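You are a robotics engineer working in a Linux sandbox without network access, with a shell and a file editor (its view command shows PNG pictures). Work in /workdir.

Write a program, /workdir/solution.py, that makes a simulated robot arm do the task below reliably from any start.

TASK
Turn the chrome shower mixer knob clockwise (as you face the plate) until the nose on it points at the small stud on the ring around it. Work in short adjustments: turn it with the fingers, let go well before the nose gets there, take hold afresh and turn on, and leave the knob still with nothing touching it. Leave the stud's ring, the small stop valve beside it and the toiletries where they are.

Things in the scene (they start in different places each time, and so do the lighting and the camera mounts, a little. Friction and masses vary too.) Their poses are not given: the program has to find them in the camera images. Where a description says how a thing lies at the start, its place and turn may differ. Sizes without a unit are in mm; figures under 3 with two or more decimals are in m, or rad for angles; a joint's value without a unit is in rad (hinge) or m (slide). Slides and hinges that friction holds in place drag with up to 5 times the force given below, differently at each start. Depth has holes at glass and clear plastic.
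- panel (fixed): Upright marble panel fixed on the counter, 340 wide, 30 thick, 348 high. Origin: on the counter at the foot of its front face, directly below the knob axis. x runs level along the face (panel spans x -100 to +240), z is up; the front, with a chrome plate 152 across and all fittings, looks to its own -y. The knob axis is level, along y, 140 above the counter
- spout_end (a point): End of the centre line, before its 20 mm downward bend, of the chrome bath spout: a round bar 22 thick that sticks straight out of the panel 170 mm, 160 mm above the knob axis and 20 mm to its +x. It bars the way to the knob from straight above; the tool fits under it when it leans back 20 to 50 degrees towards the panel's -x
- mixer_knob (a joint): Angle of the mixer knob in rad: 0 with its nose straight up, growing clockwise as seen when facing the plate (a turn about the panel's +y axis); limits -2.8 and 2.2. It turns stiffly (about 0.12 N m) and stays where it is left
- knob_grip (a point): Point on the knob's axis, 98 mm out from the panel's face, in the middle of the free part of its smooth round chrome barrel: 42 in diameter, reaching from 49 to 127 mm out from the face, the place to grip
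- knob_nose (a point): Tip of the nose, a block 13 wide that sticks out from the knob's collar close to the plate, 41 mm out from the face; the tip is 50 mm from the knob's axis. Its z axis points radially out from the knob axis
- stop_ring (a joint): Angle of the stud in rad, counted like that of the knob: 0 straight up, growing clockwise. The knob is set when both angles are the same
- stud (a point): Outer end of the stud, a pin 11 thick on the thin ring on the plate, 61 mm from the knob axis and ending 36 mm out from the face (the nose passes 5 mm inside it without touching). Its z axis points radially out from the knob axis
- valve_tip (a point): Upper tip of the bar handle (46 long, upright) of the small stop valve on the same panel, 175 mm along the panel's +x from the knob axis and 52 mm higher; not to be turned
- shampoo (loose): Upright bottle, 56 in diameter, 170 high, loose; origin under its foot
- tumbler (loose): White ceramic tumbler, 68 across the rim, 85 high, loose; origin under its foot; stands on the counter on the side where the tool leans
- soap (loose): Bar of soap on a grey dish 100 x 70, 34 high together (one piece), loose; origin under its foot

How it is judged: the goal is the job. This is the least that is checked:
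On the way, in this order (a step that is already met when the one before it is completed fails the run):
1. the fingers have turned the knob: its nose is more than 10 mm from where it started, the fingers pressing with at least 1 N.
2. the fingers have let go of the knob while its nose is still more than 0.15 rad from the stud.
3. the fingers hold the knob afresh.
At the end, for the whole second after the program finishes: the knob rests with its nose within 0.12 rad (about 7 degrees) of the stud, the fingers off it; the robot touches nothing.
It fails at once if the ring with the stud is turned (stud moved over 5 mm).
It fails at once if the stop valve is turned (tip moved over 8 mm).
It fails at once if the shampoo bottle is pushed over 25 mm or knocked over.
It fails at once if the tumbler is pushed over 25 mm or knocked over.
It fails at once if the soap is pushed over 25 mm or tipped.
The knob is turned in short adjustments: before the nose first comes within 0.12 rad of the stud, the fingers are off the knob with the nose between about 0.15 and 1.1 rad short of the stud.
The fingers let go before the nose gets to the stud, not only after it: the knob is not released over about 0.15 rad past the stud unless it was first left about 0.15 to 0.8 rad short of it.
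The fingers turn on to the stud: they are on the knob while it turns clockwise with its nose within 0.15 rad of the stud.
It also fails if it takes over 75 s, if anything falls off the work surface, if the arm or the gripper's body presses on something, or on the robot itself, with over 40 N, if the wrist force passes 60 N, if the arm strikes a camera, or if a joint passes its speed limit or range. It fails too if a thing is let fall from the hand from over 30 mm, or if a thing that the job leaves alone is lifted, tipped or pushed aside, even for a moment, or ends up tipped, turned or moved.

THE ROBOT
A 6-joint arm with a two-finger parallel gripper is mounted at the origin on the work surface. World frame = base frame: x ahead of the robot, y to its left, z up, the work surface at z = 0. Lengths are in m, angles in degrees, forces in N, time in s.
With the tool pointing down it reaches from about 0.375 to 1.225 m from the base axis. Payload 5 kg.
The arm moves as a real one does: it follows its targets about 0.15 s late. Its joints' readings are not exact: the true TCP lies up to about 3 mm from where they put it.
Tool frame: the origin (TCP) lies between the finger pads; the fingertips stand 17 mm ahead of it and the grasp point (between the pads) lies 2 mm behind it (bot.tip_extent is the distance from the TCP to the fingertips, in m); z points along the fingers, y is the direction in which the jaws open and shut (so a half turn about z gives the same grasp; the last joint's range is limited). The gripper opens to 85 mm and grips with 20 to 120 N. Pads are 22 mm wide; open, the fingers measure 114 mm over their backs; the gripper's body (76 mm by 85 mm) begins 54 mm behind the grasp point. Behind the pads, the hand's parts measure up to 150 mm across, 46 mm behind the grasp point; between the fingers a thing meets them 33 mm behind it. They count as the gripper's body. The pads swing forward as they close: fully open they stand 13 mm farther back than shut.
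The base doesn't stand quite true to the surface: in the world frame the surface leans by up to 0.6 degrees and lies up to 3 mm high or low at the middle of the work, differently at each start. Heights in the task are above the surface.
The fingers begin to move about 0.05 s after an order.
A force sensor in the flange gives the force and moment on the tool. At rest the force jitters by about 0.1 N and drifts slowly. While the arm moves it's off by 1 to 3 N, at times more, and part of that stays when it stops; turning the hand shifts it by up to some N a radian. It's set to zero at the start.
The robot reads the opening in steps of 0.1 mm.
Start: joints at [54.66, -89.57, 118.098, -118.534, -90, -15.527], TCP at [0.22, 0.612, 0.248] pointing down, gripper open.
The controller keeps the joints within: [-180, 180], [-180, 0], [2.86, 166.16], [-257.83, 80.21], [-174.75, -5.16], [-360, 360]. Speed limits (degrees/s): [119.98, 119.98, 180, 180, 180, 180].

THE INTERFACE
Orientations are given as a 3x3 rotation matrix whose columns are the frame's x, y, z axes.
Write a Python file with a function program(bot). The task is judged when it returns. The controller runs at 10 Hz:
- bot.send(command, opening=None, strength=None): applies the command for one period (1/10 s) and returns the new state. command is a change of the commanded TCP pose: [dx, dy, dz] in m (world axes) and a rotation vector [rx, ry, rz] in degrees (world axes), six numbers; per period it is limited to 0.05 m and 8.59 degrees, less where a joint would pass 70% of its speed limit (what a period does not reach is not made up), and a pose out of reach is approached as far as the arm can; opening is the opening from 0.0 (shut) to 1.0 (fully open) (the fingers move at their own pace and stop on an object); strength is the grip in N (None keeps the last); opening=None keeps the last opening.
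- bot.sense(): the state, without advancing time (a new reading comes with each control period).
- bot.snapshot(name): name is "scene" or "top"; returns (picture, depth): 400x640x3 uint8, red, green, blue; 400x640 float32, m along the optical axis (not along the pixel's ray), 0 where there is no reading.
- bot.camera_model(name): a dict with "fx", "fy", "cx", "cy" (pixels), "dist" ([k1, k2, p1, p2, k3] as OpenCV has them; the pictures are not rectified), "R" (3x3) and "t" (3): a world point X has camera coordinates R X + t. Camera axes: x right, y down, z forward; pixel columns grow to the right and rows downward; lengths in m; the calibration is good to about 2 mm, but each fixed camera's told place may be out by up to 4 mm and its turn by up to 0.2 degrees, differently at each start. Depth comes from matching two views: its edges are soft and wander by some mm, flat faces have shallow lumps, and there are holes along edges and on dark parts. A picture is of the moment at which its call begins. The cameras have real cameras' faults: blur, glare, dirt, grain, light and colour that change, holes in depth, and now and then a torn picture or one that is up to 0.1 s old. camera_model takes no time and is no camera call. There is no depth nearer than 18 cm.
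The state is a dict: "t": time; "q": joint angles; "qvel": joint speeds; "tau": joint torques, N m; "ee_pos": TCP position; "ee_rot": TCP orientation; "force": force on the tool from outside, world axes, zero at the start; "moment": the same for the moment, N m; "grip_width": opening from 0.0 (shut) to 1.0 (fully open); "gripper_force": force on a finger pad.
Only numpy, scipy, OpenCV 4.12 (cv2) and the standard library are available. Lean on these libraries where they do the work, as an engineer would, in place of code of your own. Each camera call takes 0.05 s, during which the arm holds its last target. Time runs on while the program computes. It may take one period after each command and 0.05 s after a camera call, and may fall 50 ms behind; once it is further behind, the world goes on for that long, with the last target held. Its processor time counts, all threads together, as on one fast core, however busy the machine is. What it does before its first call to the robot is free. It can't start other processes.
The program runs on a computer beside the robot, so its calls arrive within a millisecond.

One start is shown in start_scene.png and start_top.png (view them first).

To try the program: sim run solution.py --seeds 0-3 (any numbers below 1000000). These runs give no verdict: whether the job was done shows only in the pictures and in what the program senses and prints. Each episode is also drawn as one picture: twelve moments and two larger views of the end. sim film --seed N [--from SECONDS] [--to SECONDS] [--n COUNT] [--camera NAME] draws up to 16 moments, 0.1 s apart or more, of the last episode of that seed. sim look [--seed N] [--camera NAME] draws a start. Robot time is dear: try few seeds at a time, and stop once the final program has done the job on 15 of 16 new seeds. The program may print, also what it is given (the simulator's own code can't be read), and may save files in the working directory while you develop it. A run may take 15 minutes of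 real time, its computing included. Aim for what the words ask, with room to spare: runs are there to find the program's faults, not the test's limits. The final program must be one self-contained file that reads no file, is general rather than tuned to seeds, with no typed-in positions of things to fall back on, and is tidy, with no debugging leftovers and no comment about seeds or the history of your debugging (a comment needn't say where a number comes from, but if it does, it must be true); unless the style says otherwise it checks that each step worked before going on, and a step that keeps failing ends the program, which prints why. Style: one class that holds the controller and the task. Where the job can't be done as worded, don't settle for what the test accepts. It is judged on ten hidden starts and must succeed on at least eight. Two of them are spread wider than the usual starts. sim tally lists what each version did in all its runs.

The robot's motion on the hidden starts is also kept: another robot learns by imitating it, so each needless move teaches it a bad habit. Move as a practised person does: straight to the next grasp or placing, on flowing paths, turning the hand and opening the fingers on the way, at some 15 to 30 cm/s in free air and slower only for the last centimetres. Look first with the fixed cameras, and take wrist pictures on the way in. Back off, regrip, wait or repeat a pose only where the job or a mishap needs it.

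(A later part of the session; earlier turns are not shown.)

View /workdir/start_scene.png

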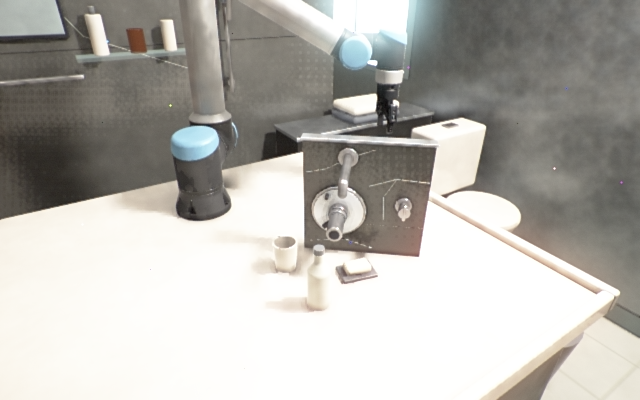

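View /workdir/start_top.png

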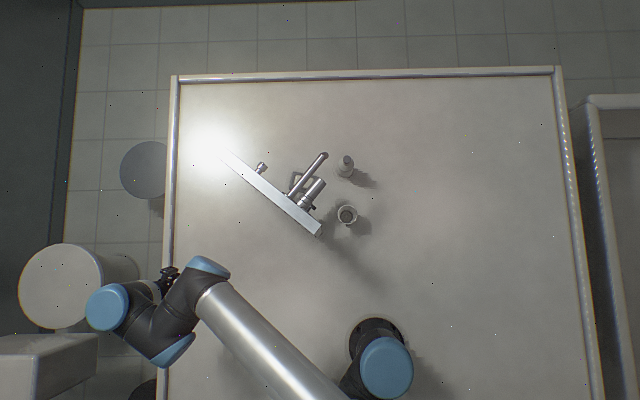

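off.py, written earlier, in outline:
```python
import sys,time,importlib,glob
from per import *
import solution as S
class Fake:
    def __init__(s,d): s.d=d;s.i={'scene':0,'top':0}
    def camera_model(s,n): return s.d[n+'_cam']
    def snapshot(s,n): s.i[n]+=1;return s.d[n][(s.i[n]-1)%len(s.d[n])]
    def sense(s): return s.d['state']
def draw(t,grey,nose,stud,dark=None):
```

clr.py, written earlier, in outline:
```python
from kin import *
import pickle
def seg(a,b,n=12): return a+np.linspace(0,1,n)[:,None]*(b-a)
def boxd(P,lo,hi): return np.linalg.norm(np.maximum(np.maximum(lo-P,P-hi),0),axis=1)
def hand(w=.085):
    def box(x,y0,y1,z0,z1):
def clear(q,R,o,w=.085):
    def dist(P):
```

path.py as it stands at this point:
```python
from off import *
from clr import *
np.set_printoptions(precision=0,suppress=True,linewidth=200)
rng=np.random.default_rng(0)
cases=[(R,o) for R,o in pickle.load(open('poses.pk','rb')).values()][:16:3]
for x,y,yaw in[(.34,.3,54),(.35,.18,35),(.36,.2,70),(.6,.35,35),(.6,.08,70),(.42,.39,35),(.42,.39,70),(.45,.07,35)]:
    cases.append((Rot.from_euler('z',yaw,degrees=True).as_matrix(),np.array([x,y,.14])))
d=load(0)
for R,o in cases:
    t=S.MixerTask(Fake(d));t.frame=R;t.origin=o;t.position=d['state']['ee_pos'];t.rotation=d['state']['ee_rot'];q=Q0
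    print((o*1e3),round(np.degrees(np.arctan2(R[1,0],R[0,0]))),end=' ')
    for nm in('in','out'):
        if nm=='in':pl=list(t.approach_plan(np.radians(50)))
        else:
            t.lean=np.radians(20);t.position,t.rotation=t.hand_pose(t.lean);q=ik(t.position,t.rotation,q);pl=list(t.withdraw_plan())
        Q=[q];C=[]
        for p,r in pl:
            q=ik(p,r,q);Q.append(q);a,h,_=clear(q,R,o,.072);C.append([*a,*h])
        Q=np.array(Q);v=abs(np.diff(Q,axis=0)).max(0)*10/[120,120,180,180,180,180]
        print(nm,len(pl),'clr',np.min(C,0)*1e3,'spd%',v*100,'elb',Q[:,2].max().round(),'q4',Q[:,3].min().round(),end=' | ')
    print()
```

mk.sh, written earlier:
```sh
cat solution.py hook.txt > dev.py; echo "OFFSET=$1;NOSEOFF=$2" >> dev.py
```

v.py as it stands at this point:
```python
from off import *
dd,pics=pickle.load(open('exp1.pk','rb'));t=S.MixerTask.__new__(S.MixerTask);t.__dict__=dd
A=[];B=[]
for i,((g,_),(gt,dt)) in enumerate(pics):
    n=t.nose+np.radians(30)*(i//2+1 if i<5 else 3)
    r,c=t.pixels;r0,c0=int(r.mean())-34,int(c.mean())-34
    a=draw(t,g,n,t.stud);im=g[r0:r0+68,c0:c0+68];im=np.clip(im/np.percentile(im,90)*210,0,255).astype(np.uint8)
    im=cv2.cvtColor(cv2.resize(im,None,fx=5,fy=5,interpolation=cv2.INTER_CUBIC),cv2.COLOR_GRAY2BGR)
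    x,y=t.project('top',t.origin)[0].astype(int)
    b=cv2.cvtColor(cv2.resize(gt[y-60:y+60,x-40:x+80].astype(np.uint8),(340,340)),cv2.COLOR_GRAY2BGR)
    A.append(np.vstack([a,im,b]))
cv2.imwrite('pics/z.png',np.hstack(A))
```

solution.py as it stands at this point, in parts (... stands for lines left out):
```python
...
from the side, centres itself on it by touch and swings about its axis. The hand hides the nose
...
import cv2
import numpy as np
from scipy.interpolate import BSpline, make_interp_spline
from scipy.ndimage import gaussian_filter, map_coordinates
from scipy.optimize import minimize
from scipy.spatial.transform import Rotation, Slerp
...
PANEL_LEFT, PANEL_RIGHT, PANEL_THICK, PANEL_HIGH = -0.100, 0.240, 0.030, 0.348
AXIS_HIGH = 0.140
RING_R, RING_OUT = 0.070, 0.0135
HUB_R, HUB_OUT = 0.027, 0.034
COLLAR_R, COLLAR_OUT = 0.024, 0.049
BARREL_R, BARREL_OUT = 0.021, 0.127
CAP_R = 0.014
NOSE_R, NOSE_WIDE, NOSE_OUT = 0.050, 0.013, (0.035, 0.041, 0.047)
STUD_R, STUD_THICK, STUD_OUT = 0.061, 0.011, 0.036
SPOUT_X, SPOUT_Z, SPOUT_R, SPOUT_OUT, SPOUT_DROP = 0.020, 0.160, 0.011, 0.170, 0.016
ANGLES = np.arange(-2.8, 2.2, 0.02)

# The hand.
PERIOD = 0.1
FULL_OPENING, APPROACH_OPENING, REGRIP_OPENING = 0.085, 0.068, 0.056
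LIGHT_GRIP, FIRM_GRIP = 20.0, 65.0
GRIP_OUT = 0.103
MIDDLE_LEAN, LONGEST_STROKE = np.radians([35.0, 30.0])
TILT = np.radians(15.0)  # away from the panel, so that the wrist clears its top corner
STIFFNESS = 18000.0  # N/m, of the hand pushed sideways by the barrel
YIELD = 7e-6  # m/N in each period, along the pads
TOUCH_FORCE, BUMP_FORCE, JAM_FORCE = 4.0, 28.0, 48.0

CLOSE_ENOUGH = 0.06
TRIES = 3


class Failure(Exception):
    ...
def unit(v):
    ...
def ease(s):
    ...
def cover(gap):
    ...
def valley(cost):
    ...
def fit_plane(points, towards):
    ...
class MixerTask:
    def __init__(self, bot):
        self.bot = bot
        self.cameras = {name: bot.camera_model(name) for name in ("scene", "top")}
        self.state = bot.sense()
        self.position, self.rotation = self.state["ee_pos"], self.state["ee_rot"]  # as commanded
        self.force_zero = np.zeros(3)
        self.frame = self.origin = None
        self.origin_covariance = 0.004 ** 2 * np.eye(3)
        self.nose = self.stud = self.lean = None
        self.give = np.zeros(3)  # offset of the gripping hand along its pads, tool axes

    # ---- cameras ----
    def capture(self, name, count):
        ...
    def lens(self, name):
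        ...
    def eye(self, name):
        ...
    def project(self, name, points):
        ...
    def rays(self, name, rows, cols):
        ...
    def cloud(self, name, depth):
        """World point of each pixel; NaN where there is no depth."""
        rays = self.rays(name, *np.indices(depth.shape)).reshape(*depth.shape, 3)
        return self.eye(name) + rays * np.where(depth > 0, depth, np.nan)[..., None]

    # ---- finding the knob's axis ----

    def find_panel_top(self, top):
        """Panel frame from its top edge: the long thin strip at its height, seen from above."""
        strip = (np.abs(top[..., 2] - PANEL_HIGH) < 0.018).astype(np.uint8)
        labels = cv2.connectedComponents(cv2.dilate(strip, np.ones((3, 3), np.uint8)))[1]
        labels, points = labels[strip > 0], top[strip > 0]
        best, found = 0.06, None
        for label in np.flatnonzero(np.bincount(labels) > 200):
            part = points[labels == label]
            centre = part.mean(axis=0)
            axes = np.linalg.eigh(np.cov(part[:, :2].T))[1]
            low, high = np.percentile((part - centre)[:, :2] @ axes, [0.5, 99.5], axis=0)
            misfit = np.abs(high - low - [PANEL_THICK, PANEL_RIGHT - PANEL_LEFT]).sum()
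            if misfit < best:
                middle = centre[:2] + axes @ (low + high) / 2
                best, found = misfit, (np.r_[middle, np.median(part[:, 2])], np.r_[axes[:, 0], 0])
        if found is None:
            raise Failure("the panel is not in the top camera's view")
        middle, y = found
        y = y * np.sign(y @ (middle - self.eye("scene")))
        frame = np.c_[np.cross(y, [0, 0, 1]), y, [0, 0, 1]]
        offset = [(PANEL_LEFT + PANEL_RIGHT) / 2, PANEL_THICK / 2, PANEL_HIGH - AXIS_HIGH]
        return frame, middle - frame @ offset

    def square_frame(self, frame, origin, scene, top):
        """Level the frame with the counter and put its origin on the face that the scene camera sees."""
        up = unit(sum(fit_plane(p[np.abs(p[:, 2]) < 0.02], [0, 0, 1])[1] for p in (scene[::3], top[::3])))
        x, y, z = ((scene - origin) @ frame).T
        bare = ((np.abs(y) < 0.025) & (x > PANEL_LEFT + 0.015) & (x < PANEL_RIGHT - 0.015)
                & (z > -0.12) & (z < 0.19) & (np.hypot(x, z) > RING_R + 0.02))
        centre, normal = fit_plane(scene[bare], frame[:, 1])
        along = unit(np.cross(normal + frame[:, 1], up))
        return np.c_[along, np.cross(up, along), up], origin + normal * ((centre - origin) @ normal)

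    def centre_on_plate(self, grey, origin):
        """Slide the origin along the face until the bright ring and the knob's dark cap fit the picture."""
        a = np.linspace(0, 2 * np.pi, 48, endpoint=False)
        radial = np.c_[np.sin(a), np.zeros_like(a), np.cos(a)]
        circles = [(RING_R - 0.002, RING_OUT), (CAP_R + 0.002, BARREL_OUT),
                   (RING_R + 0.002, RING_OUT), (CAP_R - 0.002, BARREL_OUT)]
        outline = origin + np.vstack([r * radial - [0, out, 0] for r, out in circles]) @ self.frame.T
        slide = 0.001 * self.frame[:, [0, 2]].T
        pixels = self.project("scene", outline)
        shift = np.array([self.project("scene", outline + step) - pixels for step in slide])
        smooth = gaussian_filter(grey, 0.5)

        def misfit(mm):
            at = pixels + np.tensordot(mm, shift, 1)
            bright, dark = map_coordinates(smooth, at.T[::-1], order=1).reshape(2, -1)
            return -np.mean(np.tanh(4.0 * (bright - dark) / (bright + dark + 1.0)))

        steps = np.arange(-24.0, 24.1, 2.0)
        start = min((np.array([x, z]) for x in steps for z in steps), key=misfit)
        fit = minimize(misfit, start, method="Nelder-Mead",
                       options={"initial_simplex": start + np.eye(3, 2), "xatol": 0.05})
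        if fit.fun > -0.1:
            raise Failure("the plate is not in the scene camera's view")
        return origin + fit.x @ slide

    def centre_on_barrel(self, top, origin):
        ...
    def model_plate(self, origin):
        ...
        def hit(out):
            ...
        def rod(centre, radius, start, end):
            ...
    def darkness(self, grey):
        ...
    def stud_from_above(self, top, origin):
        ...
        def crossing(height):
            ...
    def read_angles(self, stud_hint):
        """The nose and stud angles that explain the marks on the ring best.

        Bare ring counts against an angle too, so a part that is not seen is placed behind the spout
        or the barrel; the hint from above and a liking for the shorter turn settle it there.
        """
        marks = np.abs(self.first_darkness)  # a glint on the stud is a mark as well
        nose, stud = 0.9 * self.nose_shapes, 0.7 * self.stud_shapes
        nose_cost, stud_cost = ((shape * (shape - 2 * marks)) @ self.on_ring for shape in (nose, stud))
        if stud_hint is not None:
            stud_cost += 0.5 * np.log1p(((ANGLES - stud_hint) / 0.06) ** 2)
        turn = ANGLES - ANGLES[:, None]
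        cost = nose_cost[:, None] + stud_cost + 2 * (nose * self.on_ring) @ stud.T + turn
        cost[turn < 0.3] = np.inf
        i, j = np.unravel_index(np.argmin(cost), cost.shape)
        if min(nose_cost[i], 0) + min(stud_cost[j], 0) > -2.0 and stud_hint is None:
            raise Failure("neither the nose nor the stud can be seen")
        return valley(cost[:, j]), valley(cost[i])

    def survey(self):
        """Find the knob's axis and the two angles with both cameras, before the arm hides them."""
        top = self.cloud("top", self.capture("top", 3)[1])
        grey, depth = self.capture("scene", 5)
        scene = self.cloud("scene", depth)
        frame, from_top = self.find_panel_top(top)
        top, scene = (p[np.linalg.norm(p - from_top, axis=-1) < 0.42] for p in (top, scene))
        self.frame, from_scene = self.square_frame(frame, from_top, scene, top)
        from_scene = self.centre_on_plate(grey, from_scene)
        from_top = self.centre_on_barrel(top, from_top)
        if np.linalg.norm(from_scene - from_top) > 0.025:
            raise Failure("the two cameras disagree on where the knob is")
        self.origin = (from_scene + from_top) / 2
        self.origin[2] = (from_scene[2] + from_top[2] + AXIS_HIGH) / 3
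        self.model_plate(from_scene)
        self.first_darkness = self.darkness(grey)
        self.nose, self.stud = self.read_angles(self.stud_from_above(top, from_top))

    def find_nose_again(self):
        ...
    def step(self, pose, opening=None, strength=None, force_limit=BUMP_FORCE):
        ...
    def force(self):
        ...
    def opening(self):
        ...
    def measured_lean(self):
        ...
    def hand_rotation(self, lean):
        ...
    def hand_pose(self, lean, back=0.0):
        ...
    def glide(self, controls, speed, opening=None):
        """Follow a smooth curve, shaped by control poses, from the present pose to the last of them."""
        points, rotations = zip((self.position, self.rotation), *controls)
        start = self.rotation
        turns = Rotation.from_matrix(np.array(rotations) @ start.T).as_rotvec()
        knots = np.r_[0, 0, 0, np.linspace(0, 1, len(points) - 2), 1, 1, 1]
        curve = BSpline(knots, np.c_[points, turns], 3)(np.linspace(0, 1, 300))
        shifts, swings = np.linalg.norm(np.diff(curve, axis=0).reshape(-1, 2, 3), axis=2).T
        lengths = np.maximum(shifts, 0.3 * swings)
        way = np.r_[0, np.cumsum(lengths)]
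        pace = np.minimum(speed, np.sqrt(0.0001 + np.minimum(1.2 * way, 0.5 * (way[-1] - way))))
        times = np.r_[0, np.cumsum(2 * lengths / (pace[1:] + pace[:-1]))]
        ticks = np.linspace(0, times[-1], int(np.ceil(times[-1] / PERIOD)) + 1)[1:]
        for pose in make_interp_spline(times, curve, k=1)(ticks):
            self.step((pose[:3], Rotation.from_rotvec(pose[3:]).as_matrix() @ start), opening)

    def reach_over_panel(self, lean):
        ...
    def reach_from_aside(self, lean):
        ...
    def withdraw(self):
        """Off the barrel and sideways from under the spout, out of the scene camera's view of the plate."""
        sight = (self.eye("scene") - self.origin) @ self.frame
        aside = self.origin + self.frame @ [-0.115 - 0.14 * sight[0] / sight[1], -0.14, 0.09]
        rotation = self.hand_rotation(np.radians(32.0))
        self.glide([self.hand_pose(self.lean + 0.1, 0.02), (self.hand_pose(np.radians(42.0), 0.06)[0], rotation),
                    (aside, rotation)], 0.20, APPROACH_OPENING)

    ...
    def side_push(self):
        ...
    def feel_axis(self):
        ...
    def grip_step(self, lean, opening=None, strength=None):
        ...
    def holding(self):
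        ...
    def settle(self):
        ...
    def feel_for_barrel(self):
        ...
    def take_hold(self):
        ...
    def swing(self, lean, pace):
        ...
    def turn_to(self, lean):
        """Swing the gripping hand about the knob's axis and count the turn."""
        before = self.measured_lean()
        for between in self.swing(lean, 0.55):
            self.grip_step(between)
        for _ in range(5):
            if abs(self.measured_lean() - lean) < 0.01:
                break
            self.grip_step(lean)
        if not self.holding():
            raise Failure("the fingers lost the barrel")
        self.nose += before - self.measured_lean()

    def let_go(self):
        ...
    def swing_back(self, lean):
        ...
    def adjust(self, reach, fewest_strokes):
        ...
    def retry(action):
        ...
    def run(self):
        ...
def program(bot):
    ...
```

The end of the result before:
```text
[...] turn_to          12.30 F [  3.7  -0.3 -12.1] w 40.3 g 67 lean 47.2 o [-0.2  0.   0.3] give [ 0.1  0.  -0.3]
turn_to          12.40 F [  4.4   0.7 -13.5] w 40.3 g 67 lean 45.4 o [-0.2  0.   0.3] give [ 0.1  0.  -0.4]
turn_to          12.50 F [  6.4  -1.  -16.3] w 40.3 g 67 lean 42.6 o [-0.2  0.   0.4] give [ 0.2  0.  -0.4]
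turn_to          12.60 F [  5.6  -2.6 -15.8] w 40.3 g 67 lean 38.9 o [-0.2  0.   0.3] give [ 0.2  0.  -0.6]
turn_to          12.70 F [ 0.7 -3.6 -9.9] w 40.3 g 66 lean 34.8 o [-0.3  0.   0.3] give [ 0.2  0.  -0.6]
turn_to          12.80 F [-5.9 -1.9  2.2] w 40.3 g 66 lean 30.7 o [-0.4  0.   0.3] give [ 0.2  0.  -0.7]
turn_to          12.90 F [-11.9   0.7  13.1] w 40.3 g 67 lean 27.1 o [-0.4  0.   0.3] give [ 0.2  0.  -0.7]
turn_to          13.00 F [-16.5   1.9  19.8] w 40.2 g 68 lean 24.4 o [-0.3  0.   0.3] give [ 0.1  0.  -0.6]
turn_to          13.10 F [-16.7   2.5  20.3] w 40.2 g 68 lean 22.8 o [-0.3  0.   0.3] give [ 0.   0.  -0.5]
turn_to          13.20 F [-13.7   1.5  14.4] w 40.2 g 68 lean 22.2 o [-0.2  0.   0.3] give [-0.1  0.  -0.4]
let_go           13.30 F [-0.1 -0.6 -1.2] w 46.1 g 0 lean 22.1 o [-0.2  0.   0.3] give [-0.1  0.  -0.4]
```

```bash
cd /workdir; sed -i 's/YIELD = 7e-6/YIELD = 5e-6/; s/self.swing(lean, 0.55)/self.swing(lean, 0.45)/' solution.py
cat > res.py <<'E'
from off import *
A=[]
for f in sorted(sum((glob.glob('runs/*_%s.pk'%t) for t in sys.argv[1:]),[])):
    t=S.MixerTask.__new__(S.MixerTask);t.__dict__=pickle.load(open(f,'rb'))
    sc=[p[0] for n,p in t.pics if n=='scene']
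    r,c=t.pixels;r0,c0=int(r.mean())-34,int(c.mean())-34
    def dr(g,n):
        im=g[r0:r0+68,c0:c0+68];im=np.clip(im/np.percentile(im,90)*210,0,255).astype(np.uint8)
        im=cv2.cvtColor(cv2.resize(im,None,fx=5,fy=5,interpolation=cv2.INTER_CUBIC),cv2.COLOR_GRAY2BGR)
        def full(v):
            m=np.zeros((400,640),np.float32);m[r,c]=v;return cv2.resize(m[r0:r0+68,c0:c0+68],None,fx=5,fy=5)
        at=lambda sh,a:S.make_interp_spline(S.ANGLES,sh,k=1)(a)
        for v,col in((at(t.nose_shapes,n),(0,0,255)),(at(t.stud_shapes,t.stud),(0,255,0))):
            cv2.drawContours(im,cv2.findContours((full(v)>.5).astype(np.uint8),cv2.RETR_LIST,cv2.CHAIN_APPROX_NONE)[0],-1,col,1)
        return im
    a=np.vstack([dr(sc[0],t.n0),dr(sc[-1],t.stud)]);cv2.putText(a,f[5:-3],(4,14),0,.5,(0,255,255));A.append(a)
    print(f,'n0 %.2f stud %.2f'%(t.n0,t.stud),[(round(float(a-t.stud),3),round(float(b-t.stud),3)) for a,b in t.looks])
while len(A)%6 and len(A)>6:A.append(A[0]*0)
cv2.imwrite('pics/z.png',np.vstack([np.hstack(A[i:i+6]) for i in range(0,len(A),6)]))
E
sh mk.sh "[0,0,0]" 0 b; sim run dev.py --seeds 1-4,6 2>&1 | grep -v drawn; python3 res.py a b
```

View /workdir/pics/z.png

```text
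seed 1: ran (14.84 s, 0.19 s of it while the program computed)
  peaks (forces smoothed over 0.04 s; joint_speed as a share of its limit): {'wrist_N': 18.15, 'joint_speed': 0.45}
  printed:
    Nose at -2.20 rad, stud at -0.66 rad.
    counted -0.678 seen -0.680 stud -0.664 axis shift [-1.9 -0.   1.4]
    Done: the nose is seen -0.02 rad from the stud.
    saved 531_221_b
seed 2: ran (14.25 s, 0.2 s of it while the program computed)
  peaks (forces smoothed over 0.04 s; joint_speed as a share of its limit): {'wrist_N': 24.75, 'joint_speed': 0.42}
  printed:
    Nose at -1.70 rad, stud at -0.44 rad.
    counted -0.446 seen -0.428 stud -0.443 axis shift [ 0.3  0.  -2.6]
    Done: the nose is seen +0.02 rad from the stud.
    saved 463_182_b
seed 3: ran (16.07 s, 0.12 s of it while the program computed)
  peaks (forces smoothed over 0.04 s; joint_speed as a share of its limit): {'wrist_N': 28.07, 'joint_speed': 0.53}
  printed:
    Nose at -2.10 rad, stud at -0.49 rad.
    counted -0.491 seen -0.512 stud -0.488 axis shift [ 2.  -0.  -0.8]
    Done: the nose is seen -0.02 rad from the stud.
    saved 363_284_b
seed 4: ran (14.53 s, 0.18 s of it while the program computed)
  peaks (forces smoothed over 0.04 s; joint_speed as a share of its limit): {'wrist_N': 26.8, 'joint_speed': 0.42}
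  printed:
    Nose at -1.70 rad, stud at -0.30 rad.
    counted -0.300 seen -0.283 stud -0.297 axis shift [0.1 0.  0.7]
    Done: the nose is seen +0.01 rad from the stud.
    saved 468_210_b
seed 6: ran (15.14 s, 0.19 s of it while the program computed)
  peaks (forces smoothed over 0.04 s; joint_speed as a share of its limit): {'wrist_N': 17.66, 'joint_speed': 0.38}
  printed:
    Nose at -2.27 rad, stud at -0.78 rad.
    counted -0.788 seen -0.747 stud -0.779 axis shift [ 1.4 -0.   0.1]
    Done: the nose is seen +0.03 rad from the stud.
    saved 554_093_b
5 run
runs/363_284_b.pk n0 -2.10 stud -0.49 [(-0.003, -0.024)]
runs/463_182_b.pk n0 -1.70 stud -0.44 [(-0.003, 0.015)]
runs/468_210_b.pk n0 -1.70 stud -0.30 [(-0.003, 0.013)]
runs/490_253_a.pk n0 -2.20 stud -0.42 [(-0.004, 0.034)]
runs/531_221_b.pk n0 -2.20 stud -0.66 [(-0.014, -0.016)]
runs/554_093_b.pk n0 -2.27 stud -0.78 [(-0.01, 0.031)]
```

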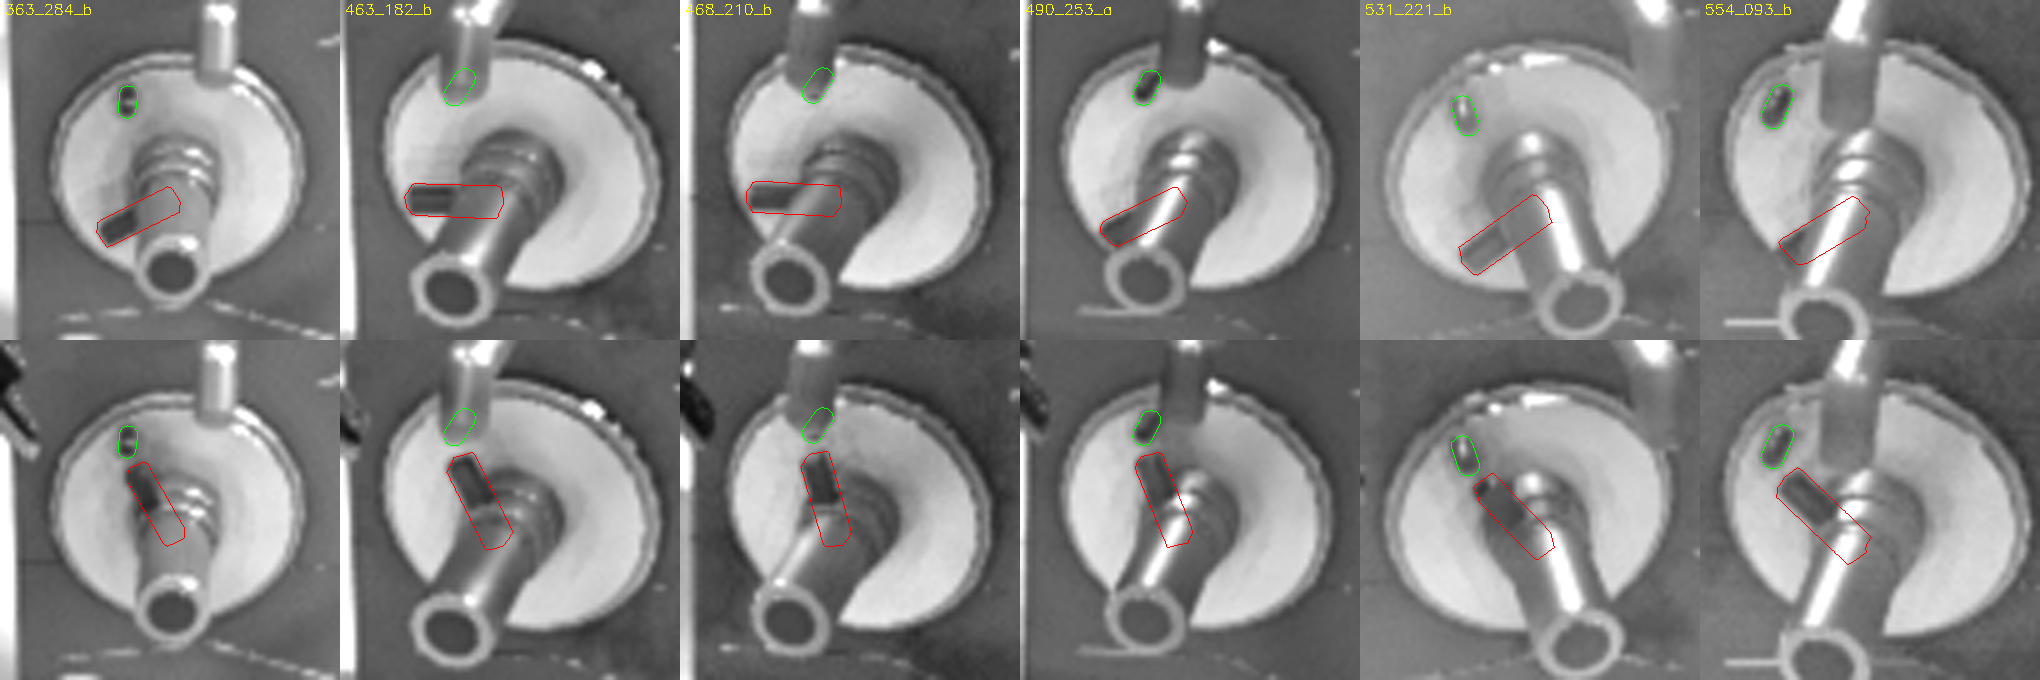

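```bash
cd /workdir; python3 - <<'E'
s=open('solution.py').read()
a=s.index('    def find_panel_top');b=s.index('    def centre_on_plate')
s=s[:a]+'''    def find_panel_top(self, top):
        """Panel frame, roughly placed along x, from the long thin strip at its height seen from above."""
        strip = (np.abs(top[..., 2] - PANEL_HIGH) < 0.018) & (np.hypot(top[..., 0], top[..., 1]) < REACH)
        labels = cv2.connectedComponents(cv2.dilate(strip.astype(np.uint8), np.ones((7, 7), np.uint8)))[1]
        labels, points = labels[strip], top[strip]
        best, found = 0.25, None
        for label in np.flatnonzero(np.bincount(labels) > 200):
            part = points[labels == label]
            axes = np.linalg.eigh(np.cov(part[:, :2].T))[1]
            low, high = np.percentile(part[:, :2] @ axes, [0.5, 99.5], axis=0)
            misfit = np.abs(high - low - [PANEL_THICK, PANEL_RIGHT - PANEL_LEFT]) @ [5.0, 1.0]
            if misfit < best:
                middle = np.r_[axes @ (low + high) / 2, np.median(part[:, 2])]
                best, found = misfit, (middle, np.r_[axes[:, 0], 0])
        if found is None:
            raise Failure("the panel is not in the top camera's view")
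        middle, y = found
        y = y * np.sign(y @ (middle - self.eye("scene")))
        frame = np.c_[np.cross(y, [0, 0, 1]), y, [0, 0, 1]]
        offset = [(PANEL_LEFT + PANEL_RIGHT) / 2, PANEL_THICK / 2, PANEL_HIGH - AXIS_HIGH]
        return frame, middle - frame @ offset

    def find_panel_face(self, frame, origin, scene, top):
        """Level the frame with the counter and put its origin on the face that the scene camera sees."""
        up = unit(sum(fit_plane(p[np.abs(p[:, 2]) < 0.02], [0, 0, 1])[1] for p in (scene[::3], top[::3])))
        _, y, z = ((scene - origin) @ frame).T
        face = scene[(np.abs(y) < 0.025) & (z > -0.12) & (z < 0.19)]
        centre, normal = fit_plane(face, frame[:, 1])
        along = unit(np.cross(normal, up))
        x = (face[np.abs((face - centre) @ normal) < 0.005] - origin) @ along
        shift = (np.percentile(x, [2, 98]).sum() - PANEL_LEFT - PANEL_RIGHT) / 2
        origin = origin + along * shift + normal * ((centre - origin) @ normal)
        return np.c_[along, np.cross(up, along), up], origin

'''+s[b:]
s=s.replace('''self.square_frame(frame, from_top, scene, top)''','''self.find_panel_face(frame, from_top, scene, top)''')
s=s.replace("axis=-1) < 0.42]","axis=-1) < 0.45]")
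s=s.replace('''        from_top = self.centre_on_barrel(top, from_top)
''','''        along = self.frame[:, 0]
        from_top = self.centre_on_barrel(top, from_top + along * ((from_scene - from_top) @ along))
''')
s=s.replace('''# The hand.
PERIOD = 0.1
''','''# The arm and the hand.
PERIOD = 0.1
REACH = 1.225
JOINT_SPEED_LIMITS = np.array([120.0, 120.0, 180.0, 180.0, 180.0, 180.0])  # degrees/s
''')
s=s.replace('''        ticks = np.linspace(0, times[-1], int(np.ceil(times[-1] / PERIOD)) + 1)[1:]
        for pose in make_interp_spline(times, curve, k=1)(ticks):
''','''        path, clock = make_interp_spline(times, curve, k=1), 0.0
        while clock < times[-1]:
            # Ease off before the controller's joint speed cap would cut a step short.
            load = np.max(np.abs(self.state["qvel"]) / JOINT_SPEED_LIMITS)
            clock = min(clock + PERIOD * np.interp(load, [0.45, 0.65], [1.0, 0.6]), times[-1])
            pose = path(clock)
''')
s=s.replace('''        if min(nose_cost[i], 0) + min(stud_cost[j], 0) > -2.0 and stud_hint is None:''','''        if min(nose_cost[i], stud_cost[j]) > -2.0 and stud_hint is None:''')
open('solution.py','w').write(s)
E
cat > v.py <<'E'
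from off import *
import copy
rng=np.random.default_rng(1)
for k in range(16):
    d=load(k);t=S.MixerTask(Fake(d));t.survey();R,o=pickle.load(open('poses.pk','rb'))[k]
    L=(t.cloud('top',t.capture('top',3)[1]).reshape(-1,3)-t.origin)@t.frame;L=L[np.linalg.norm(L,axis=1)<.45]
    b=L[(L[:,1]<-.145)&(L[:,2]>-.03)&(L[:,2]<.05)];c=L[(L[:,0]<-.06)&(L[:,1]<-.02)&(L[:,1]>-.2)&(L[:,0]>-.25)&(L[:,2]>-.1)&(L[:,2]<-.04)]
    s='%2d nose %.2f stud %.2f yaw diff %.2f'%(k,t.nose,t.stud,np.degrees(t.frame[:,0]@R[:,1]))+' bottle %s tumbler %s'%(1e3*np.median(b,0),1e3*np.median(c,0))
    for j in range(3):
        e=copy.deepcopy(d);x,y=t.project('top',t.origin+t.frame@[rng.uniform(-.1,.24),.015,.208])[0].astype(int)
        u,v=t.project('scene',t.origin+t.frame@[rng.uniform(-.1,.24),0,rng.uniform(-.1,.2)])[0].astype(int)
        for f in e['top']:cv2.circle(f[1],(int(x),int(y)),15,0,-1)
        for f in e['scene']:cv2.circle(f[1],(int(u),int(v)),22,0,-1)
        t2=S.MixerTask(Fake(e))
        try:t2.survey();s+=' | %.1fmm %.1fdeg %.2f %.2f'%(1e3*np.linalg.norm(t2.origin-t.origin),np.degrees(t2.frame[:,0]@t.frame[:,1]),t2.nose-t.nose,t2.stud-t.stud)
        except S.Failure as x:s+=' | '+str(x)
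    print(s)
E
python3 v.py
cat > path.py <<'E'
from off import *
from clr import *
np.set_printoptions(precision=0,suppress=True,linewidth=200)
d=load(0)
class Sim(Fake):
    def send(s,c,o=None,st=None):
        s.p=s.p+c[:3];s.R=Rot.from_rotvec(c[3:],degrees=True).as_matrix()@s.R;q=ik(s.p,s.R,s.q);s.v=.5*s.v+.5*(q-s.q)*10;s.V.append(abs(q-s.q)*10/S.JOINT_SPEED_LIMITS);s.q=q;s.Q.append(q)
        a,h,_=clear(q,*s.pan,.068);s.C.append([*a,*h]);return dict(force=np.zeros(3),qvel=s.v)
for x,y,yaw in[(.36,.28,54),(.31,.3,45),(.31,.3,70),(.31,.35,32),(.35,.18,32),(.33,.2,72),(.62,.35,32),(.62,.03,72),(.42,.42,32),(.45,.03,32)]:
    R,o=Rot.from_euler('z',yaw,degrees=True).as_matrix(),np.array([x,y,.14])
    b=Sim(d);b.pan=R,o;b.p=d['state']['ee_pos'];b.R=d['state']['ee_rot'];b.q=Q0;b.v=Q0*0
    t=S.MixerTask(b);t.frame=R;t.origin=o;print(x,y,yaw)
    def sw():
        for l in t.swing(np.radians(20),.45):t.step(t.hand_pose(l))
        t.lean=l
    for nm,f in(('in',lambda:t.reach_over_panel(np.radians(50))),('turn',sw),('out',t.withdraw),('again',lambda:t.reach_from_aside(np.radians(33)))):
        b.V=[];b.Q=[];b.C=[];f();Q=np.array(b.Q)
        print('   ',nm,len(Q),np.min(b.C,0)*1e3,'spd %d elb %d q4 %d'%(np.max(b.V)*100,Q[:,2].max(),Q[:,3].min()),end='')
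    print()
E
python3 path.py
```

```text
 0 nose -1.77 stud -0.57 yaw diff 0.03 bottle [  19.3 -217.3   -7.4] tumbler [-150.4  -45.6  -82.9] | 0.7mm 0.0deg 0.00 0.00 | 0.0mm -0.0deg -0.00 -0.00 | 0.0mm -0.0deg -0.00 -0.00
 1 nose -2.20 stud -0.66 yaw diff 0.01 bottle [ -21.3 -243.4  -11.6] tumbler [-147.1 -147.8  -81.5] | 0.3mm -0.0deg -0.00 -0.00 | 0.2mm -0.0deg 0.00 -0.00 | 0.1mm 0.0deg -0.00 -0.00
 2 nose -2.10 stud -0.49 yaw diff 0.06 bottle [ -44.5 -250.7   -9.7] tumbler [-134.5 -135.8  -86.2] | 0.1mm -0.0deg -0.00 -0.00 | 0.0mm -0.0deg 0.00 -0.00 | 0.0mm -0.0deg -0.00 0.00
 3 nose -1.70 stud -0.29 yaw diff -0.09 bottle [   1.7 -248.8   -9.5] tumbler [-115.2  -89.   -88.7] | 0.2mm 0.0deg 0.00 -0.00 | 0.9mm 0.0deg 0.00 0.00 | 0.1mm 0.0deg 0.00 0.00
 4 nose -1.70 stud -0.44 yaw diff -0.12 bottle [   3.4 -227.3  -10.3] tumbler [-175.8  -77.6  -82.2] | 0.1mm -0.0deg -0.00 -0.00 | 0.1mm -0.0deg 0.00 -0.00 | 0.1mm 0.0deg 0.00 0.00
 5 nose -2.05 stud -0.58 yaw diff 0.25 bottle [ -49.7 -245.2   -9.7] tumbler [-192.3  -40.5  -79.2] | 1.0mm 0.0deg 0.00 0.00 | 0.4mm -0.0deg 0.00 -0.00 | 0.1mm 0.0deg 0.00 -0.00
 6 nose -2.27 stud -0.78 yaw diff 0.03 bottle [  32.1 -234.5   10. ] tumbler [-138.8 -135.   -81.1] | 0.3mm 0.0deg -0.00 0.00 | 0.1mm 0.0deg -0.00 0.00 | 0.7mm 0.1deg -0.00 0.00
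 7 nose -2.08 stud -0.46 yaw diff -0.04 bottle [  14.1 -220.6  -10.9] tumbler [-199.3 -106.4  -86.6] | 0.1mm 0.0deg 0.00 0.00 | 0.2mm -0.0deg 0.00 0.00 | 0.1mm 0.0deg 0.00 0.00
 8 nose -2.13 stud -0.52 yaw diff -0.03 bottle [  25.  -247.3  -11.7] tumbler [-198.6  -95.4  -84.3] | 0.0mm -0.0deg -0.00 -0.00 | 0.1mm 0.0deg -0.00 0.00 | 0.2mm -0.1deg 0.00 -0.00
 9 nose -1.67 stud -0.40 yaw diff 0.04 bottle [ -24.5 -215.7  -14. ] tumbler [-128.1  -97.9  -84.6] | 0.3mm 0.0deg 0.00 0.00 | 0.3mm 0.1deg 0.00 0.00 | 0.1mm -0.0deg -0.00 -0.00
10 nose -2.00 stud -0.56 yaw diff -0.11 bottle [ -37.8 -212.4  -12.5] tumbler [-109.7  -74.8  -87. ] | 0.4mm -0.0deg 0.00 0.01 | 0.1mm -0.0deg 0.00 0.00 | 0.2mm 0.0deg 0.00 0.02
11 nose -2.01 stud -0.28 yaw diff 0.01 bottle [ -19.9 -257.4  -13. ] tumbler [-102.1  -50.6  -87.2] | the plate is not in the scene camera's view | 0.3mm -0.2deg 0.00 -0.00 | 0.3mm -0.0deg -0.00 -0.00
12 nose -2.20 stud -0.42 yaw diff -0.10 bottle [  -8.7 -261.8   -9.8] tumbler [-158.5  -44.   -79.9] | 0.1mm -0.0deg 0.00 -0.00 | 0.1mm 0.0deg 0.00 0.00 | 0.2mm -0.0deg 0.00 -0.00
13 nose -1.83 stud -0.70 yaw diff -0.04 bottle [  15.4 -211.2   -6.1] tumbler [-109.9 -141.1  -84.3] | 0.2mm -0.0deg 0.00 -0.00 | 0.1mm 0.0deg 0.00 -0.00 | 0.1mm -0.0deg 0.00 -0.00
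14 nose -2.15 stud -0.50 yaw diff -0.14 bottle [   8.9 -242.2  -11.1] tumbler [-150.4  -91.6  -83.3] | 0.1mm -0.0deg -0.00 -0.00 | 0.2mm -0.0deg -0.00 -0.00 | 0.1mm 0.0deg -0.00 -0.00
15 nose -2.06 stud -0.76 yaw diff -0.05 bottle [  -1.8 -264.    -9.3] tumbler [-152.6  -42.1  -85.8] | 0.2mm -0.0deg 0.00 -0.00 | 0.2mm -0.0deg -0.00 -0.00 | 0.4mm -0.0deg -0.00 -0.00
0.36 0.28 54
    in 37 [84. 94. 52. 31.] spd 50 elb 154 q4 -131    turn 12 [38. 18. 78. 16.] spd 18 elb 153 q4 -132    out 13 [41. 21. 79. 17.] spd 30 elb 145 q4 -126    again 13 [54. 53. 78. 27.] spd 26 elb 148 q4 -131
0.31 0.3 45
    in 36 [95. 94. 53. 31.] spd 50 elb 162 q4 -129    turn 12 [52. 18. 78. 16.] spd 21 elb 162 q4 -132    out 12 [54. 21. 79. 17.] spd 37 elb 152 q4 -128    again 12 [69. 53. 78. 26.] spd 38 elb 156 q4 -132
0.31 0.3 70
    in 38 [63. 94. 53. 30.] spd 54 elb 150 q4 -118    turn 12 [30. 18. 78. 16.] spd 19 elb 150 q4 -122    out 15 [32. 21. 79. 17.] spd 29 elb 142 q4 -121    again 15 [37. 53. 78. 27.] spd 22 elb 146 q4 -122
0.31 0.35 32
    in 35 [99. 94. 53. 31.] spd 63 elb 170 q4 -165    turn 12 [87. 18. 78. 16.] spd 19 elb 169 q4 -165    out 12 [90. 21. 79. 17.] spd 52 elb 156 q4 -138    again 11 [97. 53. 78. 25.] spd 49 elb 160 q4 -149
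0.35 0.18 32
    in 39 [68. 94. 53. 31.] spd 51 elb 161 q4 -118    turn 12 [39. 18. 78. 16.] spd 24 elb 161 q4 -121    out 11 [41. 21. 79.  9.] spd 36 elb 152 q4 -120    again 11 [49. 53. 78. 11.] spd 29 elb 156 q4 -120
0.33 0.2 72
    in 40 [51. 94. 52. 31.] spd 53 elb 145 q4 -118    turn 12 [29. 18. 78. 16.] spd 20 elb 145 q4 -115    out 15 [35. 21. 79. 17.] spd 27 elb 140 q4 -114    again 15 [30. 53. 78. 27.] spd 19 elb 143 q4 -111
0.62 0.35 32
    in 38 [99. 94. 53. 31.] spd 48 elb 139 q4 -188    turn 12 [90. 18. 78. 16.] spd 30 elb 137 q4 -187    out 12 [93. 21. 79. 17.] spd 18 elb 134 q4 -149    again 12 [97. 53. 78. 26.] spd 25 elb 135 q4 -161
0.62 0.03 72
    in 47 [51. 94. 52. 31.] spd 39 elb 121 q4 -118    turn 12 [32. 18. 78. 16.] spd 16 elb 112 q4 -110    out 15 [41. 21. 79. 17.] spd 15 elb 110 q4 -109    again 15 [32. 53. 78. 27.] spd 11 elb 111 q4 -107
0.42 0.42 32
    in 34 [99. 94. 53. 31.] spd 55 elb 157 q4 -201    turn 12 [97. 18. 78. 16.] spd 36 elb 155 q4 -200    out 12 [97. 21. 79. 17.] spd 29 elb 149 q4 -153    again 12 [97. 53. 78. 26.] spd 36 elb 151 q4 -169
0.45 0.03 32
    in 44 [66. 94. 54. 30.] spd 44 elb 147 q4 -121    turn 12 [30. 18. 78. 16.] spd 17 elb 147 q4 -124    out 11 [32. 21. 79. -7.] spd 22 elb 140 q4 -122    again 11 [38. 53. 78. -4.] spd 18 elb 143 q4 -124
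```

```bash
cd /workdir; python3 - <<'E'
s=open('solution.py').read()
s=s.replace('''        x = (face[np.abs((face - centre) @ normal) < 0.005] - origin) @ along
        shift = (np.percentile(x, [2, 98]).sum() - PANEL_LEFT - PANEL_RIGHT) / 2
''','''        x = np.sort((face[np.abs((face - centre) @ normal) < 0.005] - origin) @ along)
        ends = np.searchsorted(x, x + PANEL_RIGHT - PANEL_LEFT + 0.01)
        first = np.argmax(ends - np.arange(len(x)))  # the fullest stretch as wide as the panel
        shift = (np.percentile(x[first:ends[first]], [2, 98]).sum() - PANEL_LEFT - PANEL_RIGHT) / 2
''')
s=s.replace("[-0.115 - 0.14 * sight[0] / sight[1], -0.14, 0.09]","[min(-0.115 - 0.14 * sight[0] / sight[1], -0.10), -0.14, 0.09]")
s=s.replace('''        self.nose = self.stud = self.lean = None
''','''        self.nose = self.stud = self.lean = None
        self.pixels = self.dark_patches = self.unhidden = self.on_ring = self.shading_terms = None
        self.nose_shapes = self.stud_shapes = self.first_darkness = None
''')
open('solution.py','w').write(s)
E
python3 v.py | cut -c1-40,92-; python3 path.py | tail -2
sh mk.sh "[-.006,0,-.005]" 0.25 c; sim run dev.py --seeds 20 | grep -v drawn
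sh mk.sh "[.006,0,-.006]" -0.2 c; sim run dev.py --seeds 21 | grep -v drawn; python3 res.py c
```

View /workdir/pics/z.png

```text
 0 nose -1.77 stud -0.57 yaw diff 0.03 b  -82.9] | 0.7mm 0.0deg 0.00 0.00 | 0.0mm -0.0deg -0.00 -0.00 | 0.1mm -0.0deg -0.00 0.00
 1 nose -2.20 stud -0.66 yaw diff 0.01 b  -81.5] | 0.3mm -0.0deg -0.00 -0.00 | 0.2mm -0.0deg 0.00 -0.00 | 0.1mm 0.0deg -0.00 -0.00
 2 nose -2.10 stud -0.49 yaw diff 0.06 b  -86.2] | 0.1mm -0.0deg -0.00 -0.00 | 0.0mm -0.0deg 0.00 -0.00 | 0.0mm -0.0deg -0.00 0.00
 3 nose -1.70 stud -0.29 yaw diff -0.09    -88.7] | 0.2mm 0.0deg 0.00 -0.00 | 0.9mm 0.0deg 0.00 0.00 | 0.1mm 0.0deg 0.00 0.00
 4 nose -1.70 stud -0.44 yaw diff -0.12 6  -82.2] | 0.1mm -0.0deg 0.00 -0.00 | 0.1mm -0.0deg 0.00 -0.00 | 0.1mm 0.0deg 0.00 0.00
 5 nose -2.05 stud -0.58 yaw diff 0.25 b  -79.2] | 1.0mm 0.0deg 0.00 0.00 | 0.4mm -0.0deg 0.00 0.00 | 0.1mm 0.0deg 0.00 -0.00
 6 nose -2.27 stud -0.78 yaw diff 0.03 b  -81.1] | 0.3mm 0.0deg -0.00 0.00 | 0.1mm 0.0deg -0.00 0.00 | 0.7mm 0.1deg -0.00 0.00
 7 nose -2.08 stud -0.46 yaw diff -0.04 4  -86.6] | 0.1mm 0.0deg 0.00 0.00 | 0.1mm -0.0deg 0.00 0.00 | 0.1mm 0.0deg 0.00 0.00
 8 nose -2.13 stud -0.52 yaw diff -0.03 4  -84.3] | 0.0mm -0.0deg -0.00 -0.00 | 0.1mm 0.0deg -0.00 0.00 | 0.2mm -0.1deg 0.00 -0.00
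 9 nose -1.67 stud -0.40 yaw diff 0.04 b  -84.6] | 0.3mm 0.0deg 0.00 0.00 | 0.3mm 0.1deg 0.00 0.00 | 0.1mm -0.0deg 0.00 -0.00
10 nose -2.00 stud -0.56 yaw diff -0.11 8  -86.9] | 0.4mm -0.0deg 0.00 0.01 | 0.1mm -0.0deg 0.00 0.00 | 0.2mm 0.0deg 0.00 0.02
11 nose -2.01 stud -0.28 yaw diff 0.01 b  -87.2] | 0.2mm -0.1deg 0.00 -0.00 | 0.3mm -0.2deg 0.00 -0.00 | 0.3mm -0.0deg -0.00 -0.00
12 nose -2.20 stud -0.42 yaw diff -0.10    -79.9] | 0.1mm -0.0deg 0.00 -0.00 | 0.1mm 0.0deg 0.00 0.00 | 0.2mm -0.0deg 0.00 -0.00
13 nose -1.83 stud -0.70 yaw diff -0.04 1  -84.3] | 0.2mm -0.0deg 0.00 -0.00 | 0.1mm 0.0deg 0.00 -0.00 | 0.1mm -0.0deg 0.00 -0.00
14 nose -2.15 stud -0.50 yaw diff -0.14 6  -83.3] | 0.1mm -0.0deg -0.00 -0.00 | 0.2mm -0.0deg -0.00 -0.00 | 0.1mm 0.0deg 0.00 0.00
15 nose -2.06 stud -0.76 yaw diff -0.05 1  -85.8] | 0.2mm -0.0deg -0.00 0.00 | 0.2mm -0.0deg -0.00 0.00 | 0.4mm -0.0deg 0.00 0.00
0.45 0.03 32
    in 44 [66. 94. 54. 30.] spd 44 elb 147 q4 -121    turn 12 [30. 18. 78. 16.] spd 17 elb 147 q4 -124    out 13 [32. 21. 79. 17.] spd 26 elb 140 q4 -122    again 13 [38. 53. 78. 26.] spd 20 elb 143 q4 -124
seed 20: ran (15.19 s, 0.09 s of it while the program computed)
  peaks (forces smoothed over 0.04 s; joint_speed as a share of its limit): {'wrist_N': 37.9, 'joint_speed': 0.48}
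  printed:
    Nose at -1.54 rad, stud at -0.91 rad.
    counted -0.915 seen -1.101 stud -0.911 axis shift [-0.5 -0.   0.3]
    Correcting by 0.19 rad.
    counted -0.916 seen -0.927 stud -0.911 axis shift [-0.4 -0.   0. ]
    Done: the nose is seen -0.02 rad from the stud.
    saved 413_254_c
1 run
seed 21: ran (20.58 s, 0.28 s of it while the program computed)
  peaks (forces smoothed over 0.04 s; joint_speed as a share of its limit): {'wrist_N': 29.43, 'joint_speed': 0.45}
  printed:
    Nose at -2.39 rad, stud at -0.81 rad.
    counted -0.818 seen -0.595 stud -0.814 axis shift [-4.8  0.  -1.4]
    Correcting by -0.22 rad.
    counted -0.809 seen -0.797 stud -0.814 axis shift [-4.8  0.  -1.2]
    Done: the nose is seen +0.02 rad from the stud.
    saved 427_169_c
1 run
runs/413_254_c.pk n0 -1.79 stud -0.91 [(-0.004, -0.19), (-0.005, -0.016)]
runs/427_169_c.pk n0 -2.19 stud -0.81 [(-0.004, 0.22), (0.005, 0.017)]
```

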